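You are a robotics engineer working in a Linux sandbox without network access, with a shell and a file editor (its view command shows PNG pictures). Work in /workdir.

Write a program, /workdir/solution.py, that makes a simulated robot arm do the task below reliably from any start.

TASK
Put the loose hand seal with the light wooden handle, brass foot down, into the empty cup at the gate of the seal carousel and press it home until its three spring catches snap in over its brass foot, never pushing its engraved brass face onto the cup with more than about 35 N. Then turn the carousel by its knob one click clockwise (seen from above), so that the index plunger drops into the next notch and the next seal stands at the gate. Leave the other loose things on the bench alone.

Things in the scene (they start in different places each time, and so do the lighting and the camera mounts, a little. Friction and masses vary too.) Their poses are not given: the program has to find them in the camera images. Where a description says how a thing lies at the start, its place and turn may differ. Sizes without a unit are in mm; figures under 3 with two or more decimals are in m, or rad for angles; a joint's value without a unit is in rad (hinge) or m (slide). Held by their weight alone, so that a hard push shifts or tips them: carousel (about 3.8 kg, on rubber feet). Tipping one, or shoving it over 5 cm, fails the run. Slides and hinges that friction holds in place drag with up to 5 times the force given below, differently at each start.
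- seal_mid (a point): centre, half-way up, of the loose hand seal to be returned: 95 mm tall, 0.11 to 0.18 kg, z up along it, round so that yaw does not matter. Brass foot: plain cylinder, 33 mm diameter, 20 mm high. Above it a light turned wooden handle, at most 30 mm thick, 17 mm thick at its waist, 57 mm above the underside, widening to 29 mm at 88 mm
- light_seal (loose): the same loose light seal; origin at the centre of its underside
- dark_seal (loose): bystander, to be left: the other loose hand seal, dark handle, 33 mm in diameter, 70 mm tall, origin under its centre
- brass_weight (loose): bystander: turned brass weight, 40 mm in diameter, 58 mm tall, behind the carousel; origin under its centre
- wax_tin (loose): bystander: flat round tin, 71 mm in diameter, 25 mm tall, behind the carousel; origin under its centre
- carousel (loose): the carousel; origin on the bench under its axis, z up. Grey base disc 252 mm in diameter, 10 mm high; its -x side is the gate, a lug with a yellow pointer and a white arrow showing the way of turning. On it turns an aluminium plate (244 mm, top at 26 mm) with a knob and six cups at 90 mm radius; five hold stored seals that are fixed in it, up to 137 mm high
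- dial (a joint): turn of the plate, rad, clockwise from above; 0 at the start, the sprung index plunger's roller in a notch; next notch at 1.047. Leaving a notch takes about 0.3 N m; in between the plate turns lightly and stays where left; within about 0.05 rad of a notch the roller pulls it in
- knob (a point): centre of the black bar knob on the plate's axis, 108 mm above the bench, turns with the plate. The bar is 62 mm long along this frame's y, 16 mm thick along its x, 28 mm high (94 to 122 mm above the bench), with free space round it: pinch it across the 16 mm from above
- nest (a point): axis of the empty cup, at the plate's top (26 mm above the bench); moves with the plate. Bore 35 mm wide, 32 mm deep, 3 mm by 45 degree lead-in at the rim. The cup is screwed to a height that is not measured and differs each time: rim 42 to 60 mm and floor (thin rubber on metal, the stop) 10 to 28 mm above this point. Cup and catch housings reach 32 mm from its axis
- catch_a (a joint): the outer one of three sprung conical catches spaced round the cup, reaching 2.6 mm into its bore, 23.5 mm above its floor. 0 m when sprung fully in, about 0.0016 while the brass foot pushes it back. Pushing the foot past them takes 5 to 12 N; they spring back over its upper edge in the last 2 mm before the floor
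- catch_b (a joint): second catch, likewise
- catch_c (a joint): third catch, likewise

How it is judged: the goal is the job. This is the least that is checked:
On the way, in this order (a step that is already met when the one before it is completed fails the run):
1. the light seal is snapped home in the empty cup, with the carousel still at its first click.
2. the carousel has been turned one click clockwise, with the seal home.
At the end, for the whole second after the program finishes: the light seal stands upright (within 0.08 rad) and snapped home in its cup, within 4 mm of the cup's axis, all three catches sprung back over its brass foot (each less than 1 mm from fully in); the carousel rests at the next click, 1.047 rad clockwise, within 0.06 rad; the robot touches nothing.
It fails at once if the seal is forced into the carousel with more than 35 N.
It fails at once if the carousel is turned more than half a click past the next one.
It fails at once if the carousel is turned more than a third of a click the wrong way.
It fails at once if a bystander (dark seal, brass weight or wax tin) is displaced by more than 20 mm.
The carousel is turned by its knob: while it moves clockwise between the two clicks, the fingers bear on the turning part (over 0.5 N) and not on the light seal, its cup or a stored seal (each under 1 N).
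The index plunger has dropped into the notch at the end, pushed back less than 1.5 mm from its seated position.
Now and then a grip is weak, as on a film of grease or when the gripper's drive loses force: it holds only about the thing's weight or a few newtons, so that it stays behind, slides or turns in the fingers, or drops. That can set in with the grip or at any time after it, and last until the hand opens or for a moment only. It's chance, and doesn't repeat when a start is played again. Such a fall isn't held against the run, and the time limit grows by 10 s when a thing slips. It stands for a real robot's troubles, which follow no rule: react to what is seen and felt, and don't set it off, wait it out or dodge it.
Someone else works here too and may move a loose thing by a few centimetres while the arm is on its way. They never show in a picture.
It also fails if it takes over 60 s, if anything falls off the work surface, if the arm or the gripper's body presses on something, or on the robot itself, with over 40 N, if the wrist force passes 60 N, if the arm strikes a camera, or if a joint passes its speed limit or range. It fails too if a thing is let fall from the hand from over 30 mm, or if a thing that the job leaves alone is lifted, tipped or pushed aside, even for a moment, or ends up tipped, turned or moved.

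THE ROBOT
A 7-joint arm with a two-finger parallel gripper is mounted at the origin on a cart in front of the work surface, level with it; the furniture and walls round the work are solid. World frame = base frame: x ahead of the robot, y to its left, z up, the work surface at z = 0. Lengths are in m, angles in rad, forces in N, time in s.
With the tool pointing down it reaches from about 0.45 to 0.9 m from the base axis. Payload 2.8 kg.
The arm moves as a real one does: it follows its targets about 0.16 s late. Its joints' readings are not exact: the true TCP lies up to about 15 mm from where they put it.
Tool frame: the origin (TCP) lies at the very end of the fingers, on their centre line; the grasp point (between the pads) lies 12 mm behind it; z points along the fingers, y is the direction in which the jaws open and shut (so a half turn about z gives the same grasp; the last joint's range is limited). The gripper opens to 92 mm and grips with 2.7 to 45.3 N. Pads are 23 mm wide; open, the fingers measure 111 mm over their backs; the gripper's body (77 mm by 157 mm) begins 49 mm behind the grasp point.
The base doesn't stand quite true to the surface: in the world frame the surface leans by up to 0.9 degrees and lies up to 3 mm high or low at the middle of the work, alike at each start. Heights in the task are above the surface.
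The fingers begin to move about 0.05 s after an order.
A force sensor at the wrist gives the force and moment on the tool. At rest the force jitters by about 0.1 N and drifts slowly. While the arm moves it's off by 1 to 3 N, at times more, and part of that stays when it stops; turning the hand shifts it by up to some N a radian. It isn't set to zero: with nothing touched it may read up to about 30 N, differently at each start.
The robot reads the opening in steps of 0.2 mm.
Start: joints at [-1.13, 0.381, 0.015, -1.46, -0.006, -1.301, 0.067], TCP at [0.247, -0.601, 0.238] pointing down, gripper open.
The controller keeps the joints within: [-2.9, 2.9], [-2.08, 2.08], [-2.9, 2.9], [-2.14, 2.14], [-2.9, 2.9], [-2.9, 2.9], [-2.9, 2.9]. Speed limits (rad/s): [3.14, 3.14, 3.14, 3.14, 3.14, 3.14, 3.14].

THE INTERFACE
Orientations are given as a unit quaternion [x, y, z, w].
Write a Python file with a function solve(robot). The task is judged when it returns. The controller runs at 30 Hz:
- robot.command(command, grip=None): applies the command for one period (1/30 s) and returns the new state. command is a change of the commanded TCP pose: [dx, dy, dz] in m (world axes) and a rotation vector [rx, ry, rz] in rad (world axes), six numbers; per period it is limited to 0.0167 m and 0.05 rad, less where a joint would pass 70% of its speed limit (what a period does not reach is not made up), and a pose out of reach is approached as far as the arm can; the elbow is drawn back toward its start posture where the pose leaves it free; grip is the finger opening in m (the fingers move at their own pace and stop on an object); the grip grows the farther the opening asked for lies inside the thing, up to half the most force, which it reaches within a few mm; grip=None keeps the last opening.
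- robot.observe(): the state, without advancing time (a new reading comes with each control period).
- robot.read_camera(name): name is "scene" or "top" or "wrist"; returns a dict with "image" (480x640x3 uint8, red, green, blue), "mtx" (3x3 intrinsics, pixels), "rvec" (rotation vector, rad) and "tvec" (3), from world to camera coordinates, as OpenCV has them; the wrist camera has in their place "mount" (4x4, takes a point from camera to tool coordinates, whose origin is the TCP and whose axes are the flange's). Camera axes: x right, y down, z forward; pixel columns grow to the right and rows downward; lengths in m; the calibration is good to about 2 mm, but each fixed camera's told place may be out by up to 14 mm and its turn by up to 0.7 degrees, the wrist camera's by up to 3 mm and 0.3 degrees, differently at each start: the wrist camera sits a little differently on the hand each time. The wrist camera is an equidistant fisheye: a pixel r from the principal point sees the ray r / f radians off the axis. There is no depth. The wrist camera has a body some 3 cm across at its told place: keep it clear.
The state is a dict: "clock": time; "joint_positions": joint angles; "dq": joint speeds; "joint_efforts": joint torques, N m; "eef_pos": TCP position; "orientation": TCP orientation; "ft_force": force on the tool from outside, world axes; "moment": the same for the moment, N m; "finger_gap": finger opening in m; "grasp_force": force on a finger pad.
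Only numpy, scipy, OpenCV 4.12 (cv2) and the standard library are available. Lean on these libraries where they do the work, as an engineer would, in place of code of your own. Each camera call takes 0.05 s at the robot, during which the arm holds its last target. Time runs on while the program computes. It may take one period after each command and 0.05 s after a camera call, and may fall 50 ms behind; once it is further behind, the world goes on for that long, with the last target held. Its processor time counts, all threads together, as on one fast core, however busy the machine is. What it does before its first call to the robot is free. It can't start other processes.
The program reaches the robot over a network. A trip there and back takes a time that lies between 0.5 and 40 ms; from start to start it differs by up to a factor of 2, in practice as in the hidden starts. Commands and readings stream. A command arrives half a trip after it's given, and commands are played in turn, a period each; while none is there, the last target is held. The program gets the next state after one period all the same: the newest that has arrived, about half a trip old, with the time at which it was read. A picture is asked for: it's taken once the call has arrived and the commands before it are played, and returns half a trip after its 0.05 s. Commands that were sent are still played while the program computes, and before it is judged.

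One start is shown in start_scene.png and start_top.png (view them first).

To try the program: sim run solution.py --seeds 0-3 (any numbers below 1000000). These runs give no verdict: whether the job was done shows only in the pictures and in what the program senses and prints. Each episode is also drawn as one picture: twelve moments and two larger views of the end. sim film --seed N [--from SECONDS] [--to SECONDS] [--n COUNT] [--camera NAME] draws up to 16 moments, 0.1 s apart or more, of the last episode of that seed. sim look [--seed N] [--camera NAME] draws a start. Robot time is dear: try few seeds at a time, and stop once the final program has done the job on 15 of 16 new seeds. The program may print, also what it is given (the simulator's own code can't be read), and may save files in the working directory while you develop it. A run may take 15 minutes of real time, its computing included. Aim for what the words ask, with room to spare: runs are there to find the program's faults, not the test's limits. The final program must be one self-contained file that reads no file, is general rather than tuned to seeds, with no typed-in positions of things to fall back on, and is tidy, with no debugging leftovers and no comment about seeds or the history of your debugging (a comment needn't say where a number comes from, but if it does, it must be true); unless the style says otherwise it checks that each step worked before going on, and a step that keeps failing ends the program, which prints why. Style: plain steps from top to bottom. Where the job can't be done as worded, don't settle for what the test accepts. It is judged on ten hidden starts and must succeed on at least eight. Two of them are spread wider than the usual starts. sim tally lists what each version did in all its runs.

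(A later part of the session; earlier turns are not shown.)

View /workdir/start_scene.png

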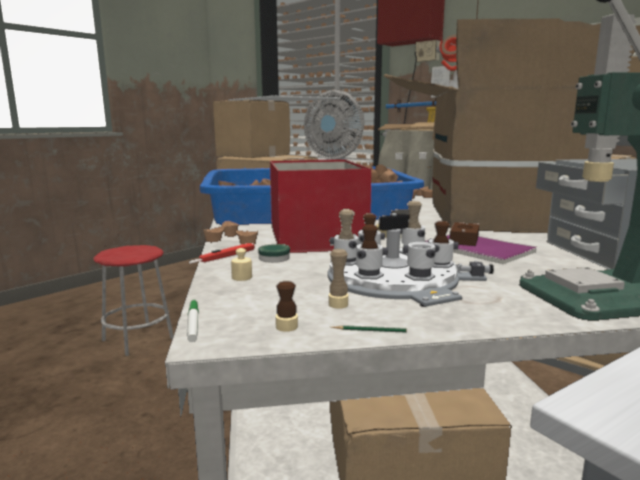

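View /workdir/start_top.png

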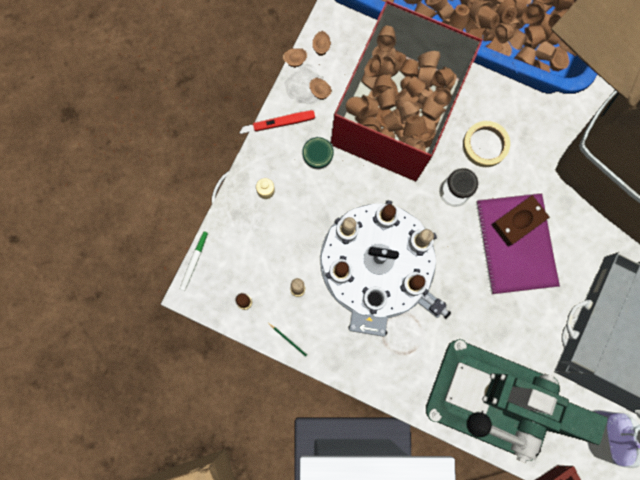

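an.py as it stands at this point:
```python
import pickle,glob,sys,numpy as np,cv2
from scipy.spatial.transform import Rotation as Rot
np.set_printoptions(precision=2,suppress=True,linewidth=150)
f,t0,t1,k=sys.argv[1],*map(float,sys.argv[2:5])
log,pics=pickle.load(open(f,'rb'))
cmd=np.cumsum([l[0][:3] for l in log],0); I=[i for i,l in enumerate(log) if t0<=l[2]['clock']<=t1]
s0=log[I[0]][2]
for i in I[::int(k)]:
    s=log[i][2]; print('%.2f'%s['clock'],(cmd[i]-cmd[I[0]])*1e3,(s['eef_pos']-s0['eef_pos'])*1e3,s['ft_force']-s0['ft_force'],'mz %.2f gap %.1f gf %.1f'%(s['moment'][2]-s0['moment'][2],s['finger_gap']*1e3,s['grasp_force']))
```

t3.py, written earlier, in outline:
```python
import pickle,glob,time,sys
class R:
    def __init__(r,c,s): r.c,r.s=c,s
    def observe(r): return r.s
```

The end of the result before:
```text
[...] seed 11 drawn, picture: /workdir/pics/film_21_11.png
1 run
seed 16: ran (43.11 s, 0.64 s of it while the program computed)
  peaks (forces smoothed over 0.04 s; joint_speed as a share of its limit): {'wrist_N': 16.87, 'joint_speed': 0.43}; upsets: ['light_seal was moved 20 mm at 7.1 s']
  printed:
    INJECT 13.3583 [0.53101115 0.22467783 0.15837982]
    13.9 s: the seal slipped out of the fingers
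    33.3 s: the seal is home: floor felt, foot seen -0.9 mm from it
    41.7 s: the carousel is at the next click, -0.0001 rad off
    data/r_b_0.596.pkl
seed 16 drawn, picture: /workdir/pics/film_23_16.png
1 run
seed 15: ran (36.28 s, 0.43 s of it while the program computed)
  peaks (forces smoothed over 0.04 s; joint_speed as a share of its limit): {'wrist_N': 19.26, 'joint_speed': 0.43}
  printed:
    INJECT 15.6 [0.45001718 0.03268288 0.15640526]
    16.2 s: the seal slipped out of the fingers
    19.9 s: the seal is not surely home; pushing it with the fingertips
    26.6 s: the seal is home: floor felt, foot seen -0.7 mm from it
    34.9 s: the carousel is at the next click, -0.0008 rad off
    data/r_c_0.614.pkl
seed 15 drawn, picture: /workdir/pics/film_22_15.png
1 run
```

```bash
cd /workdir; python3 an.py data/r_a_0.619.pkl 22 38.5 9; cat > t6.py <<'E'
from t3 import *
log,pics=pickle.load(open('data/r_a_0.619.pkl','rb'))
for n,c,s in pics:
    if 20<s['clock']<36 and s['finger_gap']<.03:
        a=Arm(R(c,s));h=held_seal(a,a.look());print(s['clock'],a.tool.inv().apply([h.base-a.tcp,h.axis]).ravel(),h.axis,s['joint_positions'])
E
python3 t6.py
```

View /workdir/pics/film_21_11.png

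```text
22.00 [0. 0. 0.] [0. 0. 0.] [0. 0. 0.] mz 0.00 gap 27.6 gf 1.5
22.30 [-6.42 -2.58  4.35] [-0.13  0.21  1.07] [ 0.95  0.62 -1.99] mz 0.01 gap 26.9 gf 8.9
22.60 [-9.53 -5.04 24.63] [-4.9  -2.26 14.04] [ 0.51  0.36 -2.25] mz 0.04 gap 26.9 gf 8.3
22.90 [ 6.19 -4.22 54.41] [ 4.64 -0.82 42.03] [ 0.62 -1.13 -2.34] mz 0.01 gap 26.7 gf 6.9
23.20 [32.51 -2.59 77.6 ] [27.01 -0.1  69.22] [ 0.1  -0.2  -2.28] mz 0.01 gap 26.7 gf 4.8
23.50 [59.45 -0.8  88.03] [55.1   0.65 86.42] [ 0.42  0.75 -2.88] mz 0.01 gap 26.7 gf 2.5
23.80 [74.18  0.22 89.97] [76.92  1.6  91.86] [ 0.34  0.25 -1.84] mz 0.01 gap 26.7 gf 2.4
24.10 [74.76  0.26 89.99] [82.43  2.35 91.9 ] [ 0.87  0.08 -2.04] mz 0.00 gap 26.7 gf 2.3
24.40 [74.76  0.26 89.99] [82.49  3.76 91.91] [ 0.51  0.17 -2.06] mz 0.00 gap 26.7 gf 2.2
24.70 [74.76  0.26 89.99] [82.84  4.59 92.1 ] [ 0.04 -0.29 -2.01] mz 0.02 gap 26.7 gf 2.2
25.00 [74.76  0.26 89.99] [82.58  3.37 91.85] [ 0.5  -0.3  -2.18] mz 0.01 gap 26.7 gf 2.3
25.30 [74.78  0.24 90.6 ] [82.42  3.16 91.76] [ 0.7  -0.57 -2.44] mz -0.01 gap 25.2 gf 22.2
25.60 [ 75.63  -0.68 125.18] [ 81.64   2.04 106.32] [ 0.43  0.24 -2.39] mz 0.01 gap 25.2 gf 22.2
25.90 [ 75.94  -1.   137.49] [ 82.73   1.8  137.14] [ 0.01  0.29 -1.59] mz -0.01 gap 25.2 gf 22.2
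26.20 [ 75.94  -1.   137.49] [ 83.94   2.21 139.61] [ 0.74 -0.38 -1.84] mz 0.01 gap 25.2 gf 22.2
26.63 [ 75.98  -1.04 142.59] [ 83.63   2.61 139.8 ] [ 0.58 -0.23 -2.04] mz -0.00 gap 25.2 gf 22.2
26.93 [ 76.    -1.07 145.9 ] [ 82.75   1.05 146.65] [ 0.75 -0.02 -2.4 ] mz 0.01 gap 25.2 gf 22.2
27.23 [ 76.    -1.07 145.9 ] [ 84.38   3.07 148.34] [ 1.23 -0.41 -1.89] mz 0.02 gap 25.2 gf 22.2
27.53 [ 76.    -1.07 145.9 ] [ 83.99   2.23 147.94] [ 0.97  0.06 -2.1 ] mz 0.01 gap 25.2 gf 22.2
27.83 [ 80.09 -13.54 145.76] [ 84.29   0.55 147.65] [-0.1  -0.19 -1.86] mz 0.00 gap 25.2 gf 22.2
28.13 [ 95.77 -61.39 145.22] [ 95.95 -34.8  146.76] [-0.54  0.1  -0.6 ] mz 0.00 gap 25.2 gf 22.2
28.43 [ 99.86 -73.85 145.08] [107.   -70.95 146.97] [ 0.68 -0.36 -2.49] mz -0.01 gap 25.2 gf 22.2
28.73 [ 99.86 -73.85 145.08] [107.46 -70.47 146.86] [ 0.64  0.04 -1.83] mz -0.02 gap 25.2 gf 22.2
29.03 [ 99.86 -73.85 145.08] [107.36 -69.91 146.84] [ 0.6  -0.29 -1.92] mz -0.01 gap 25.2 gf 22.2
29.48 [100.49 -74.04 145.07] [107.51 -70.93 146.88] [ 0.54 -0.54 -1.55] mz -0.00 gap 25.2 gf 22.2
29.77 [110.88 -77.12 135.93] [115.13 -74.28 143.6 ] [ 1.55  0.43 -1.33] mz -0.01 gap 25.2 gf 22.3
30.07 [110.87 -77.12 135.42] [117.24 -76.4  135.92] [ 0.55 -0.05 -1.73] mz -0.01 gap 25.2 gf 22.3
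30.38 [110.87 -77.12 135.42] [119.51 -72.12 137.91] [ 0.67  0.18 -1.97] mz -0.02 gap 25.2 gf 22.3
30.68 [110.87 -77.12 135.42] [118.7  -73.64 137.34] [ 0.81 -0.08 -1.6 ] mz -0.01 gap 25.2 gf 22.3
31.16 [108.79 -76.35 135.11] [118.45 -74.18 137.14] [ 0.86 -0.22 -1.58] mz -0.01 gap 25.2 gf 22.3
31.46 [108.71 -76.32 134.29] [116.39 -73.3  136.11] [ 0.74 -0.07 -1.94] mz -0.01 gap 25.2 gf 22.3
31.95 [108.71 -76.31 132.83] [116.4  -73.29 135.79] [ 0.8  -0.19 -1.75] mz 0.00 gap 25.2 gf 22.3
32.25 [108.69 -76.29 129.55] [116.33 -73.32 132.85] [ 0.7  -0.53 -2.18] mz 0.00 gap 25.2 gf 22.3
32.55 [108.67 -76.27 126.27] [116.4  -73.31 129.63] [ 0.54 -0.12 -2.24] mz -0.01 gap 25.2 gf 22.3
32.85 [108.66 -76.25 123.17] [116.75 -73.25 126.97] [ 0.7  -0.09  1.94] mz -0.01 gap 25.2 gf 22.2
33.15 [108.64 -76.23 120.18] [116.26 -73.21 123.32] [0.86 0.2  0.47] mz -0.01 gap 25.2 gf 22.2
33.45 [108.63 -76.22 117.32] [116.42 -73.18 120.63] [0.83 0.15 1.02] mz -0.01 gap 25.2 gf 22.2
33.75 [108.61 -76.2  114.48] [116.31 -73.18 117.63] [ 1.04 -0.07  0.8 ] mz -0.00 gap 25.2 gf 22.2
34.05 [108.6  -76.18 111.67] [116.28 -73.17 114.76] [ 1.14 -0.35  1.18] mz -0.01 gap 25.2 gf 22.2
34.35 [108.58 -76.16 108.85] [116.24 -73.18 111.93] [ 0.81 -0.14  1.5 ] mz -0.01 gap 25.2 gf 22.2
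34.65 [108.57 -76.15 106.03] [116.25 -73.15 109.22] [ 1.04 -0.02  0.95] mz -0.02 gap 25.2 gf 22.2
34.95 [108.56 -76.13 103.13] [116.16 -73.09 106.58] [0.93 0.31 0.64] mz -0.01 gap 25.2 gf 22.2
35.25 [108.54 -76.11  99.95] [116.02 -73.16 103.57] [ 1.04  0.73 -2.06] mz -0.01 gap 25.2 gf 22.3
35.55 [108.53 -76.09  97.46] [118.66 -74.15 102.6 ] [2.22 0.01 8.39] mz 0.00 gap 25.4 gf 22.2
35.85 [108.52 -76.09  96.19] [119.59 -74.31 102.31] [ 2.58  0.03 14.85] mz -0.01 gap 25.4 gf 22.2
36.15 [108.54 -76.11 100.02] [119.66 -74.24 102.28] [ 2.48 -0.46 15.1 ] mz -0.02 gap 25.2 gf 22.2
36.45 [108.54 -76.11 100.51] [118.47 -73.99 102.66] [ 2.07 -0.36  6.11] mz -0.01 gap 25.4 gf 22.2
36.75 [108.54 -76.11 100.51] [115.7  -73.06 100.96] [ 1.01 -0.15 -0.67] mz -0.00 gap 45.7 gf 0.0
37.05 [108.54 -76.11 110.86] [115.97 -73.16 102.67] [ 0.67 -0.02 -1.81] mz -0.00 gap 46.0 gf 0.0
37.35 [108.54 -76.11 157.75] [116.39 -73.77 138.36] [ 1.74 -0.87 -0.04] mz -0.01 gap 46.0 gf 0.0
37.65 [ 98.19 -72.37 169.83] [107.09 -70.49 170.48] [ 1.11  0.26 -0.25] mz 0.00 gap 46.0 gf 0.0
37.95 [ 98.19 -72.37 169.83] [106.04 -69.5  171.44] [ 0.43 -0.55 -0.77] mz -0.01 gap 46.0 gf 0.0
38.30 [ 98.42 -72.63 165.31] [106.26 -69.24 171.39] [ 0.67 -0.13 -1.01] mz -0.01 gap 40.5 gf 0.0
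26.4167 [ 0.    -0.001  0.073 -0.164  0.018 -0.986] [-0.111 -0.023  0.993] [ 1.363  0.718 -1.332 -1.873  0.742 -1.238 -0.291]
29.35 [-0.    -0.001  0.073 -0.161  0.017 -0.987] [-0.151  0.02   0.988] [ 1.125  0.389 -1.052 -1.911  0.395 -1.072  0.19 ]
30.9333 [ 0.001 -0.001  0.072 -0.174  0.019 -0.985] [-0.004 -0.002  1.   ] [ 0.726  0.352 -0.655 -1.836  0.276 -1.206  0.243]
31.5417 [ 0.001 -0.001  0.073 -0.175  0.019 -0.984] [-0.004 -0.001  1.   ] [ 0.673  0.322 -0.582 -1.852  0.24  -1.197  0.275]
```

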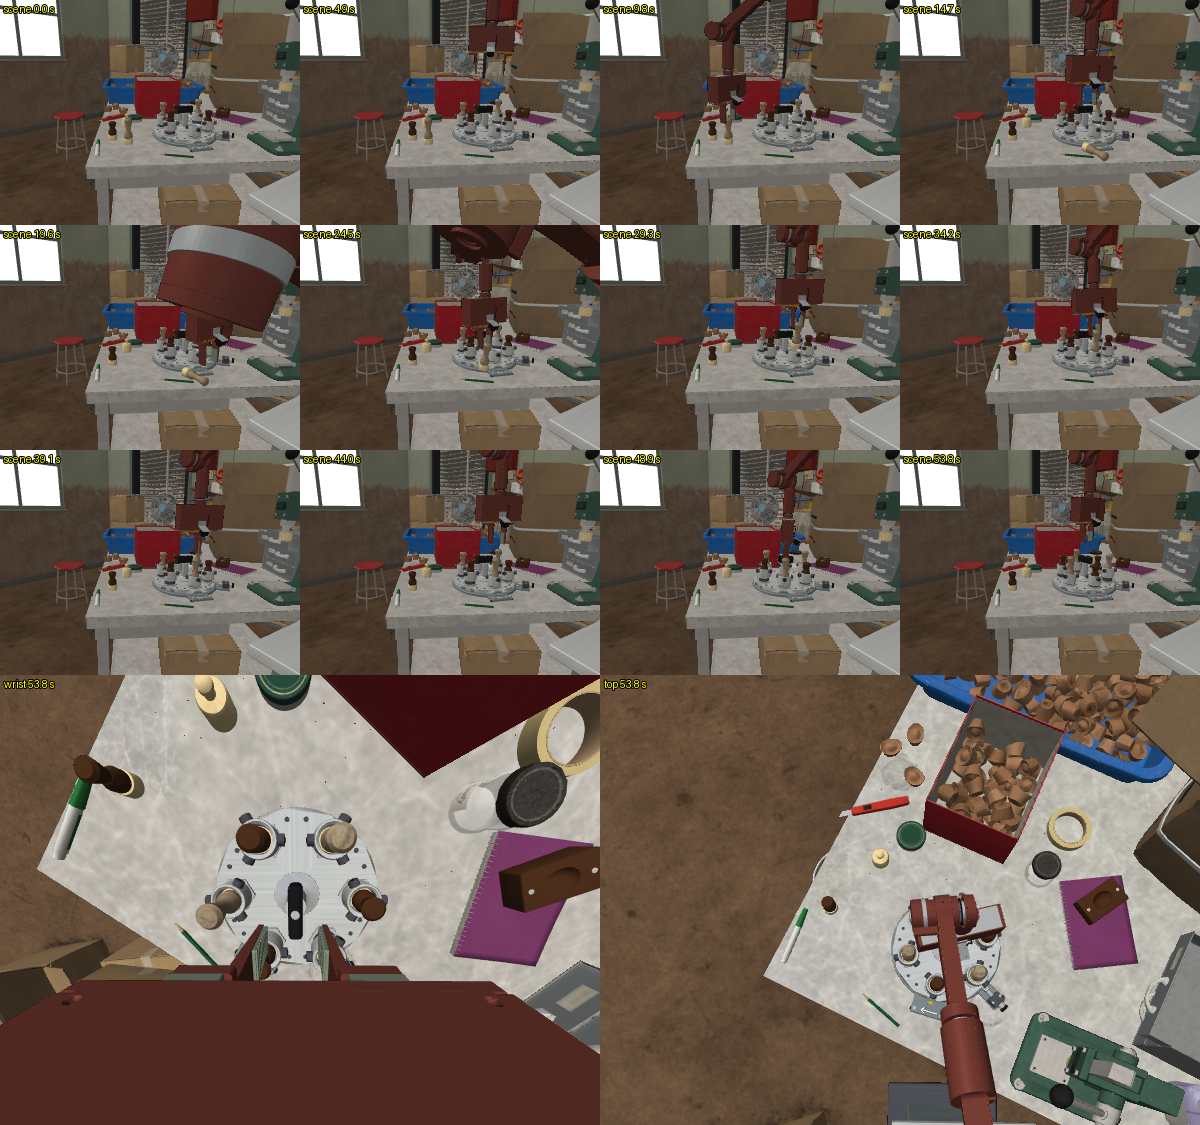

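```bash
cd /workdir; awk 'length>120{print FILENAME": "FNR": "length}' solution.py; grep -n -i "dbg\|seed\|open(" solution.py; python3 - <<'E'
import ast,re,collections
s=open('solution.py').read();t=ast.parse(s)
names=[n.name for n in ast.walk(t) if isinstance(n,(ast.FunctionDef,ast.ClassDef))]+re.findall(r'\b[A-Z][A-Z_]{2,}\b',s)
print([n for n in set(names) if len(re.findall(r'\b'+n+r'\b',s))<2])
E
sed -n '/^# -* finding things/,$p' solution.py
```

```text
solution.py: 896: 122
['TM_CCOEFF_NORMED', 'INTER_LINEAR', 'MORPH_CLOSE']
# ---------------------------------------------------------------- finding things

def find_things(arm):
    """Rough places of the carousel, the light seal and, if it stands near that, the dark seal."""
    for _ in range(3):
        view = arm.look_from_top()
        centre = find_knob(view)
        if centre is not None:
            places = grid(WORKSPACE_MIDDLE, WORKSPACE_REACH, 0.003)
            places = places[(apart(places, centre) > BASE_RADIUS) & (apart(places, 0 * Z) < FARTHEST_REACH)]
            light = best_seal(view, places, Z)
            if light:
                dark = best_seal(view, places[apart(places, light.base) < 0.25], Z, dark=True)
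                return centre, light, dark
    raise Failure("the top camera does not show both the carousel and the light seal")


def swing_to(arm, goal):
    """Rise, and swing round the base above the clutter to goal."""
    radius = np.hypot(*arm.pos[:2]) - 0.03
    arc = radius * heading(np.linspace(bearing(arm.pos), bearing(goal), 6)[:-1]) + SWING_HEIGHT * Z
    arm.move(*arc, goal, rot=pointing_down(bearing(goal) - 1.0), speed=0.45)


def survey(arm):
    """Measure the carousel, its cup and the wrist camera's true seat, from two turns of the hand."""
    views = [arm.look()]
    for turn in (1.5, -1.5, 1.5):
        arm.move(arm.pos, rot=Rot.from_rotvec(turn * Z) * arm.rot)
        views = [views[-1], arm.look()]
        carousel, matches = fit_carousel(views[1]), [match_holes(view, 0.0) for view in views]
        if carousel is None or None in matches:
            continue

        def misfit(x):
            errors = [x[6:] / 0.02]
            for view, (rough, holes, pixels) in zip(views, matches):
                holes = (holes + 2 * round((rough.yaw - carousel.yaw) / CLICK)) % len(HOLES)
                view.rot, view.pos = wrist_camera_pose(*view.taken_at, x[6:])
                errors.append((view.project(carousel.moved(x).point(HOLES[holes])) - pixels).ravel())
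            return np.concatenate(errors)

        x = least_squares(misfit, np.zeros(10), loss="soft_l1", f_scale=0.4, x_scale=0.001, max_nfev=15).x
        if np.median(abs(misfit(x))) < 0.4 and np.linalg.norm(x[6:8]) < 0.007:
            arm.mount_fix, carousel = x[6:], carousel.moved(x)
            return Scene(carousel, rim_height(views, carousel))
    raise Failure("the wrist camera could not measure the carousel")


def search(arm, scene, last_place):
    """Look for a lost seal from here, then along the way it came. Gives it, and whether it is in the cup."""
    here = arm.pos
    for spot in (here, here + unit(last_place - here) * 0.08, scene.carousel.origin, last_place):
        spot = max(np.hypot(*spot[:2]), NEAREST_REACH) * heading(bearing(spot)) + LOOK_HEIGHT * Z
        arm.move(at_height(arm.pos, max(arm.pos[2], LOOK_HEIGHT - 0.04)), spot,
                 rot=pointing_down(bearing(spot), scene.up), grip=OPEN_GAP)
        view = arm.look()
        in_cup = seal_in_cup(view, scene)
        seal = (in_cup or standing_seal(view, scene, spot, 0.25) or seal_on_carousel(view, scene)
                or lying_seal(view, scene, spot, 0.3))
        if seal:
            return seal, in_cup is not None
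    raise Failure("the light seal is nowhere the hand can take it from")


# ---------------------------------------------------------------- the seal

def room_for_hand(scene, tip, yaw):
    """Least sideways gap between the hand, its fingertips at tip, and the things that reach as high as it."""
    carousel, height = scene.carousel, (tip - scene.carousel.origin) @ scene.up
    posts = [(carousel.origin, BASE_RADIUS, PLATE_TOP), (carousel.origin, KNOB_LENGTH / 2, KNOB_TOP)]
    posts += [(cup, CUP_REACH, scene.rim) for cup in carousel.cups()]
    posts += [(cup, HEAD[1], STORED_TOP) for cup in carousel.cups()[1:]]
    posts += [(scene.dark.base, FOOT[1], DARK_TOP)] if scene.dark else []
    gaps = [1.0]
    for centre, radius, top in posts:
        local = Rot.from_rotvec(-yaw * Z).apply(centre - tip)[:2]
        gaps += [np.linalg.norm(np.clip(abs(local - [x, 0]) - half_size, 0, None)) - radius
                 for x, half_size, rise in HAND_PARTS if height + rise < top + 0.008]
    return min(gaps)


def grasp_yaw(scene, tip):
    """The easiest yaw that leaves the hand room at tip."""
    return max(bearing(tip) + np.linspace(-1.6, 1.6, 17),
               key=lambda yaw: min(room_for_hand(scene, tip, yaw), 0.02) - 0.002 * abs(yaw - bearing(tip)))


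def pick_up(arm, scene, seal):
    """Take the standing seal by the head of its handle. Gives the place where it stood."""
    up = scene.up

    def grasp_point(seal):
        return seal.base + HEAD[0] * seal.axis - HEAD_DEPTH * up

    for _ in range(4):
        above = grasp_point(seal) + 0.066 * up
        rise = [at_height(arm.pos, max(arm.pos[2], above[2]))]
        over = [above + 0.05 * up] if apart(above, arm.pos) > 0.06 else []
        rot = pointing_down(grasp_yaw(scene, grasp_point(seal)), up)
        arm.move(*rise, *over, above, rot=rot, speed=0.4, grip=OPEN_GAP)
        view, aimed = arm.look(), seal
        scene.see_dark_seal(view, aimed.base)
        seal = fit_seal(view, aimed) or standing_seal(view, scene, aimed.base, 0.08)
        if not seal:
            raise Failure("the seal is not where it was seen")
        if apart(seal.base, aimed.base) < 0.009:
            break
    else:
        raise Failure("the seal keeps moving")
    arm.move(grasp_point(seal) + 0.04 * up, grasp_point(seal), speed=0.1, guard=10)
    seal = fit_seal(arm.look(), seal)
    if not seal:
        raise Failure("the seal is not between the fingers")
    if apart(grasp_point(seal), arm.pos) > 0.001:
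        arm.move(grasp_point(seal), guard=10)
    arm.pinch(2 * HEAD[1], OPEN_GAP)
    arm.held_gap = arm.gap
    return seal.base


def way_round(scene, start, goal):
    """Waypoints that take the held seal clear of the stored seals and, if it can, not over the dark seal."""
    carousel = scene.carousel
    posts = np.vstack([carousel.cups()[1:], carousel.origin])
    vias = np.vstack([(start + goal) / 2, grid((start + goal) / 2, 0.15, 0.01)])
    u = np.linspace(0, 1, 12)[:, None, None]
    paths = np.concatenate([start + u * (vias - start), vias + u * (goal - vias)])
    clear = apart(paths[:, :, None], posts).min((0, 2)) > 0.055
    clear &= apart(paths, 0 * Z).min(0) > min(NEAREST_REACH, apart(goal, 0 * Z) - 0.005, apart(start, 0 * Z) - 0.005)
    if not clear.any():
        height = max(start[2], goal[2]) + STORED_TOP - DARK_TOP
        return [at_height(start, height), at_height(goal, height), goal]
    cost = apart(vias, start) + apart(vias, goal)
    if scene.dark:
        cost += 4 * np.clip(0.055 - apart(paths, scene.dark.base).min(0), 0, None)
    return [vias[np.where(clear, cost, np.inf).argmin()], goal]


def carry_to_cup(arm, scene):
    """Lift the seal and bring it over the empty cup."""
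    up, height = scene.up, max(scene.rim, DARK_TOP) + 0.016 + GRIP_HEIGHT
    arm.move(scene.carousel.bench(arm.pos) + height * up, speed=0.2)
    view = arm.look()
    sag = (arm.tcp - held_seal(arm, view).base) @ up - GRIP_HEIGHT
    if sag > 0.004:
        arm.move(arm.pos + sag * up)
        height += sag
    seen = fit_carousel(view, scene.carousel)
    if seen and apart(seen.origin, scene.carousel.origin) > 0.012:
        scene.carousel = seen
    goal = scene.carousel.cup(height)
    arm.move(*way_round(scene, arm.pos, goal), rot=pointing_down(easy_yaw(scene.carousel.yaw, goal), up), speed=0.2)


def insert(arm, scene):
    """Line the foot up with the bore, press it in and let go. True if the floor was felt at its depth."""
    for _ in range(6):
        view = arm.look()
        seal = held_seal(arm, view)
        if not scene.see_carousel(view):
            continue
        up, goal = scene.up, scene.above_floor(BORE_DEPTH + 0.005)
        straighten = turn_between(seal.axis, up)
        if apart(seal.base, goal) < 0.001 and abs((seal.base - goal) @ up) < 0.003 and straighten.magnitude() < 0.04:
            break
        if straighten.magnitude() < 0.025:
            straighten = Rot.identity()
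        goal = goal + straighten.apply(arm.tcp - seal.base)
        arm.move(goal + 0.6 * max(0.0, (arm.pos - goal) @ up) * up, goal, rot=straighten * arm.rot, speed=0.08)
    else:
        raise Failure("the seal could not be lined up with the cup")
    to_floor = (seal.base - scene.above_floor()) @ up
    gone = arm.press(up, to_floor + 0.005)
    arm.fingers(OPEN_GAP)
    return gone is not None and abs(gone - to_floor) < 0.003


def push_home(arm, scene, seal):
    """Press the seal that stands in the cup with the shut fingertips. True if the floor was felt at its depth."""
    up = scene.up
    arm.move(seal.base + (SEAL_TOP + 0.022) * up, grip=0.0)
    arm.fingers(0.0)
    arm.move(seal.base + (SEAL_TOP + 0.007) * up, speed=0.05, guard=10)
    to_floor = (arm.tcp - scene.above_floor(SEAL_TOP)) @ up
    gone = arm.press(up, to_floor + 0.008)
    arm.move(arm.pos + 0.01 * up)
    return gone is not None and abs(gone - to_floor) < 0.006


def check_home(arm, scene, felt_floor):
    """Make sure by touch and by sight that the seal is home, pushing it the rest of the way if it is not."""
    for pushes in range(3):
        goal = scene.above_floor(SEAL_TOP + 0.05)
        arm.move(at_height(arm.pos, max(arm.pos[2], goal[2] - 0.01)), goal, speed=0.2, grip=OPEN_GAP,
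                 rot=pointing_down(easy_yaw(scene.carousel.yaw, goal), scene.up))
        view = arm.look()
        scene.see_carousel(view)
        seal = seal_in_cup(view, scene)
        if not seal:
            raise Failure("the seal is not in the cup")
        proud = (seal.base - scene.above_floor()) @ scene.up
        if felt_floor and proud < 0.005:
            arm.say(f"the seal is home: floor felt, foot seen {1000 * proud:+.1f} mm from it")
            return
        if pushes < 2:
            arm.say("the seal is not surely home; pushing it with the fingertips")
            felt_floor = push_home(arm, scene, seal)
    raise Failure("the seal does not go home")


def pick_up_askew(arm, scene, seal):
    """Raise a lying or leaning seal's head in a light pinch until it hangs upright, then grip it firmly."""
    up, lying = scene.up, seal.axis @ scene.up < 0.5
    depth = 0.009 if lying else 0.016

    def grasp(seal):
        tip = seal.base + HEAD[0] * seal.axis - depth * up
        return tip, easy_yaw(bearing(seal.axis - up), tip)

    for _ in range(3 if lying else 0):
        tip, yaw = grasp(seal)
        arm.move(tip + 0.15 * up, rot=pointing_down(yaw, up), grip=OPEN_GAP, guard=15)
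        view, aimed = arm.look(), seal
        scene.see_dark_seal(view, tip)
        seal = lying_seal(view, scene, aimed.base, 0.08)
        if not seal:
            raise Failure("the toppled seal is not where it was seen")
        if apart(seal.base, aimed.base) < 0.02:
            break
    tip, yaw = grasp(seal)
    if room_for_hand(scene, tip, yaw) < 0.002:
        raise Failure("there is no room for the hand where the seal lies")
    arm.move(tip + 0.05 * up, rot=pointing_down(yaw, up), grip=OPEN_GAP, guard=10)
    arm.move(tip, speed=0.08, guard=10)

    opening = 2 * HEAD[1] + 0.002
    arm.fingers(opening)
    while arm.state["grasp_force"] < PIVOT_GRIP:
        opening -= 0.0002
        arm.hold(1, opening)
        if opening < 0.02:
            raise Failure("the seal is not between the fingers")
    part = np.linspace(0.125, 1, 8)[:, None]
    axes = Rot.from_rotvec(part * turn_between(seal.axis, up).as_rotvec()).apply(seal.axis)
    arm.move(*(seal.base + HEAD[0] * axes + (0.006 * part - depth) * up), speed=0.12)
    arm.fingers(2 * HEAD[1] - SQUEEZE)
    if arm.gap < 2 * HEAD[1] - 0.006:
        raise Failure("the seal slipped out of the fingers")
    arm.held_gap = arm.gap


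def let_go(arm, scene, place):
    """After a failed step: set the seal down at place if it is still held, and open the hand."""
    if arm.held_gap:
        try:
            above = at_height(place, max(arm.pos[2], place[2] + GRIP_HEIGHT + HEAD_DEPTH))
            if apart(above, arm.pos) > 0.02:
                arm.move(*way_round(scene, arm.pos, above), speed=0.25)
            arm.move(place + (GRIP_HEIGHT + HEAD_DEPTH) * scene.up, speed=0.1)
            arm.press(scene.up, HEAD_DEPTH + 0.006, enough=4.0)
        except Failure as why:
            arm.say(why)
    arm.fingers(OPEN_GAP)


def return_seal(arm, scene, seal):
    """Get the seal home in the cup, from wherever a slip leaves it."""
    place, in_cup = seal.base, False
    for tries_left in (4, 3, 2, 1, 0):
        try:
            felt_floor = False
            if not in_cup:
                if seal.axis @ scene.up < 0.99 or apart(seal.base, scene.above_floor()) < CUP_REACH:
                    arm.say("the seal is lying or leaning; letting it hang upright")
                    pick_up_askew(arm, scene, seal)
                else:
                    place = pick_up(arm, scene, seal)
                carry_to_cup(arm, scene)
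                felt_floor = insert(arm, scene)
            check_home(arm, scene, felt_floor)
            return
        except Failure as why:
            arm.say(why)
            let_go(arm, scene, place)
            if tries_left:
                seal, in_cup = search(arm, scene, place)
    raise Failure("the seal could not be brought home in five tries")


# ---------------------------------------------------------------- the knob

def knob_grasp(carousel, angle):
    """Tool orientation with the jaws across the knob and room to turn it by angle."""
    return pointing_down(easy_yaw(carousel.yaw + np.pi / 2 + angle / 2, carousel.origin) - angle / 2, carousel.up)


def turn_knob(arm, carousel, angle):
    """Pinch the knob from above and turn it by angle, giving way to any other force."""
    rot = min((Rot.from_rotvec(half * carousel.up) * knob_grasp(carousel, angle) for half in (0, np.pi)),
              key=lambda r: (r * arm.rot.inv()).magnitude())
    arm.move(carousel.point((KNOB_TOP + 0.012) * Z), carousel.point((KNOB_TOP - 0.018) * Z), rot=rot, speed=0.1, guard=10)
    rest = arm.hold(4)
    arm.pinch(KNOB_WIDTH, KNOB_GAP)
    first = arm.rot
    for u in ease(np.r_[np.linspace(0, 1, 15 + int(50 * abs(angle))), np.ones(8)]):
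        arm.step(arm.pos + give_way(arm.force - rest), Rot.from_rotvec(u * angle * carousel.up) * first)
        if arm.gap > KNOB_WIDTH + 0.004:
            raise Failure("the knob twists the fingers apart")


def index_carousel(arm, scene):
    """Turn the plate one click clockwise, and see that it is there with the seal in its cup."""
    target, above = scene.carousel.yaw - CLICK, (STORED_TOP + 0.04) * Z
    arm.move(scene.carousel.point(above), rot=knob_grasp(scene.carousel, -CLICK), grip=KNOB_GAP)
    for tries_left in (4, 3, 2, 1, 0):
        view = arm.look()
        if not scene.see_carousel(view, turned=True):
            arm.move(arm.pos + 0.02 * Z)
            continue
        left = wrap(target - scene.carousel.yaw)
        if abs(left) < 0.02:
            arm.say(f"the carousel is at the next click, {left:+.4f} rad off")
            if not seal_in_cup(view, scene):
                raise Failure("the seal is not seen in its cup after the turn")
            return
        if tries_left:
            try:
                turn_knob(arm, scene.carousel, left)
            except Failure as why:
                arm.say(f"{why}; taking the knob again")
            arm.fingers(KNOB_GAP)
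            arm.move(arm.pos + 0.03 * scene.up, scene.carousel.point(above), speed=0.15)
    raise Failure("the carousel does not come to the next click")


# ---------------------------------------------------------------- the job

def solve(robot):
    arm = Arm(robot)
    try:
        # 1. Find the carousel and the loose seals roughly, with the top camera.
        centre, light, dark = find_things(arm)

        # 2. Measure the carousel with the wrist camera, and correct the seals' places by the same amount.
        swing_to(arm, centre + LOOK_HEIGHT * Z)
        scene = survey(arm)
        shift = scene.carousel.origin - centre
        light = Seal(scene.carousel.bench(light.base + shift), scene.up)
        scene.dark = dark and Seal(scene.carousel.bench(dark.base + shift), scene.up)

        # 3. Pick the seal up, carry it to the cup and press it home.
        return_seal(arm, scene, light)

        # 4. Turn the carousel one click by its knob.
        index_carousel(arm, scene)
    except Failure as why:
        arm.say(f"stopped, because {why}")
```

```bash
cd /workdir; python3 - <<'E'
s=open('solution.py').read()
s=s.replace("carousel.point((KNOB_TOP - 0.018) * Z), rot=rot, speed=0.1, guard=10)","carousel.point((KNOB_TOP - 0.018) * Z),\n             rot=rot, speed=0.1, guard=10)")
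open('solution.py','w').write(s)
E
sim run solution.py --seeds 1000-1007 | grep -v drawn
```

```text
seed 1000: ran (34.62 s, 0.52 s of it while the program computed)
  peaks (forces smoothed over 0.04 s; joint_speed as a share of its limit): {'wrist_N': 17.3, 'joint_speed': 0.41}; upsets: ['light_seal was moved 30 mm at 7.7 s']
  printed:
    25.0 s: the seal is home: floor felt, foot seen -1.1 mm from it
    33.3 s: the carousel is at the next click, -0.0010 rad off
seed 1001: ran (35.97 s, 0.51 s of it while the program computed)
  peaks (forces smoothed over 0.04 s; joint_speed as a share of its limit): {'wrist_N': 18.12, 'joint_speed': 0.41}; upsets: ['light_seal was moved 31 mm at 7.7 s']
  printed:
    25.7 s: the seal is home: floor felt, foot seen -1.4 mm from it
    34.7 s: the carousel is at the next click, -0.0038 rad off
seed 1002: ran (38.46 s, 0.43 s of it while the program computed)
  peaks (forces smoothed over 0.04 s; joint_speed as a share of its limit): {'wrist_N': 18.13, 'joint_speed': 0.41}
  printed:
    10.9 s: the seal is not between the fingers
    28.6 s: the seal is home: floor felt, foot seen -0.4 mm from it
    37.2 s: the carousel is at the next click, -0.0011 rad off
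seed 1003: ran (35.19 s, 0.28 s of it while the program computed)
  peaks (forces smoothed over 0.04 s; joint_speed as a share of its limit): {'wrist_N': 17.72, 'joint_speed': 0.41}; upsets: ['light_seal was moved 34 mm at 7.4 s']
  printed:
    25.6 s: the seal is home: floor felt, foot seen -1.2 mm from it
    33.9 s: the carousel is at the next click, -0.0014 rad off
seed 1004: ran (33.19 s, 0.06 s of it while the program computed)
  peaks (forces smoothed over 0.04 s; joint_speed as a share of its limit): {'wrist_N': 17.66, 'joint_speed': 0.56}; upsets: ['light_seal was moved 32 mm at 7.5 s']
  printed:
    23.5 s: the seal is home: floor felt, foot seen -0.9 mm from it
    31.9 s: the carousel is at the next click, -0.0037 rad off
seed 1005: ran (32.31 s, 0.13 s of it while the program computed)
  peaks (forces smoothed over 0.04 s; joint_speed as a share of its limit): {'wrist_N': 17.78, 'joint_speed': 0.41}
  printed:
    22.6 s: the seal is home: floor felt, foot seen -0.9 mm from it
    31.0 s: the carousel is at the next click, -0.0004 rad off
seed 1006: ran (35.04 s, 0.45 s of it while the program computed)
  peaks (forces smoothed over 0.04 s; joint_speed as a share of its limit): {'wrist_N': 17.64, 'joint_speed': 0.49}; upsets: ['light_seal was moved 27 mm at 7.3 s']
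  printed:
    25.4 s: the seal is home: floor felt, foot seen -1.2 mm from it
    33.7 s: the carousel is at the next click, -0.0004 rad off
seed 1007: ran (34.6 s, 0.38 s of it while the program computed)
  peaks (forces smoothed over 0.04 s; joint_speed as a share of its limit): {'wrist_N': 17.11, 'joint_speed': 0.41}; upsets: ['light_seal was moved 19 mm at 7.4 s']
  printed:
    24.9 s: the seal is home: floor felt, foot seen -1.4 mm from it
    33.2 s: the carousel is at the next click, -0.0011 rad off
8 run
```

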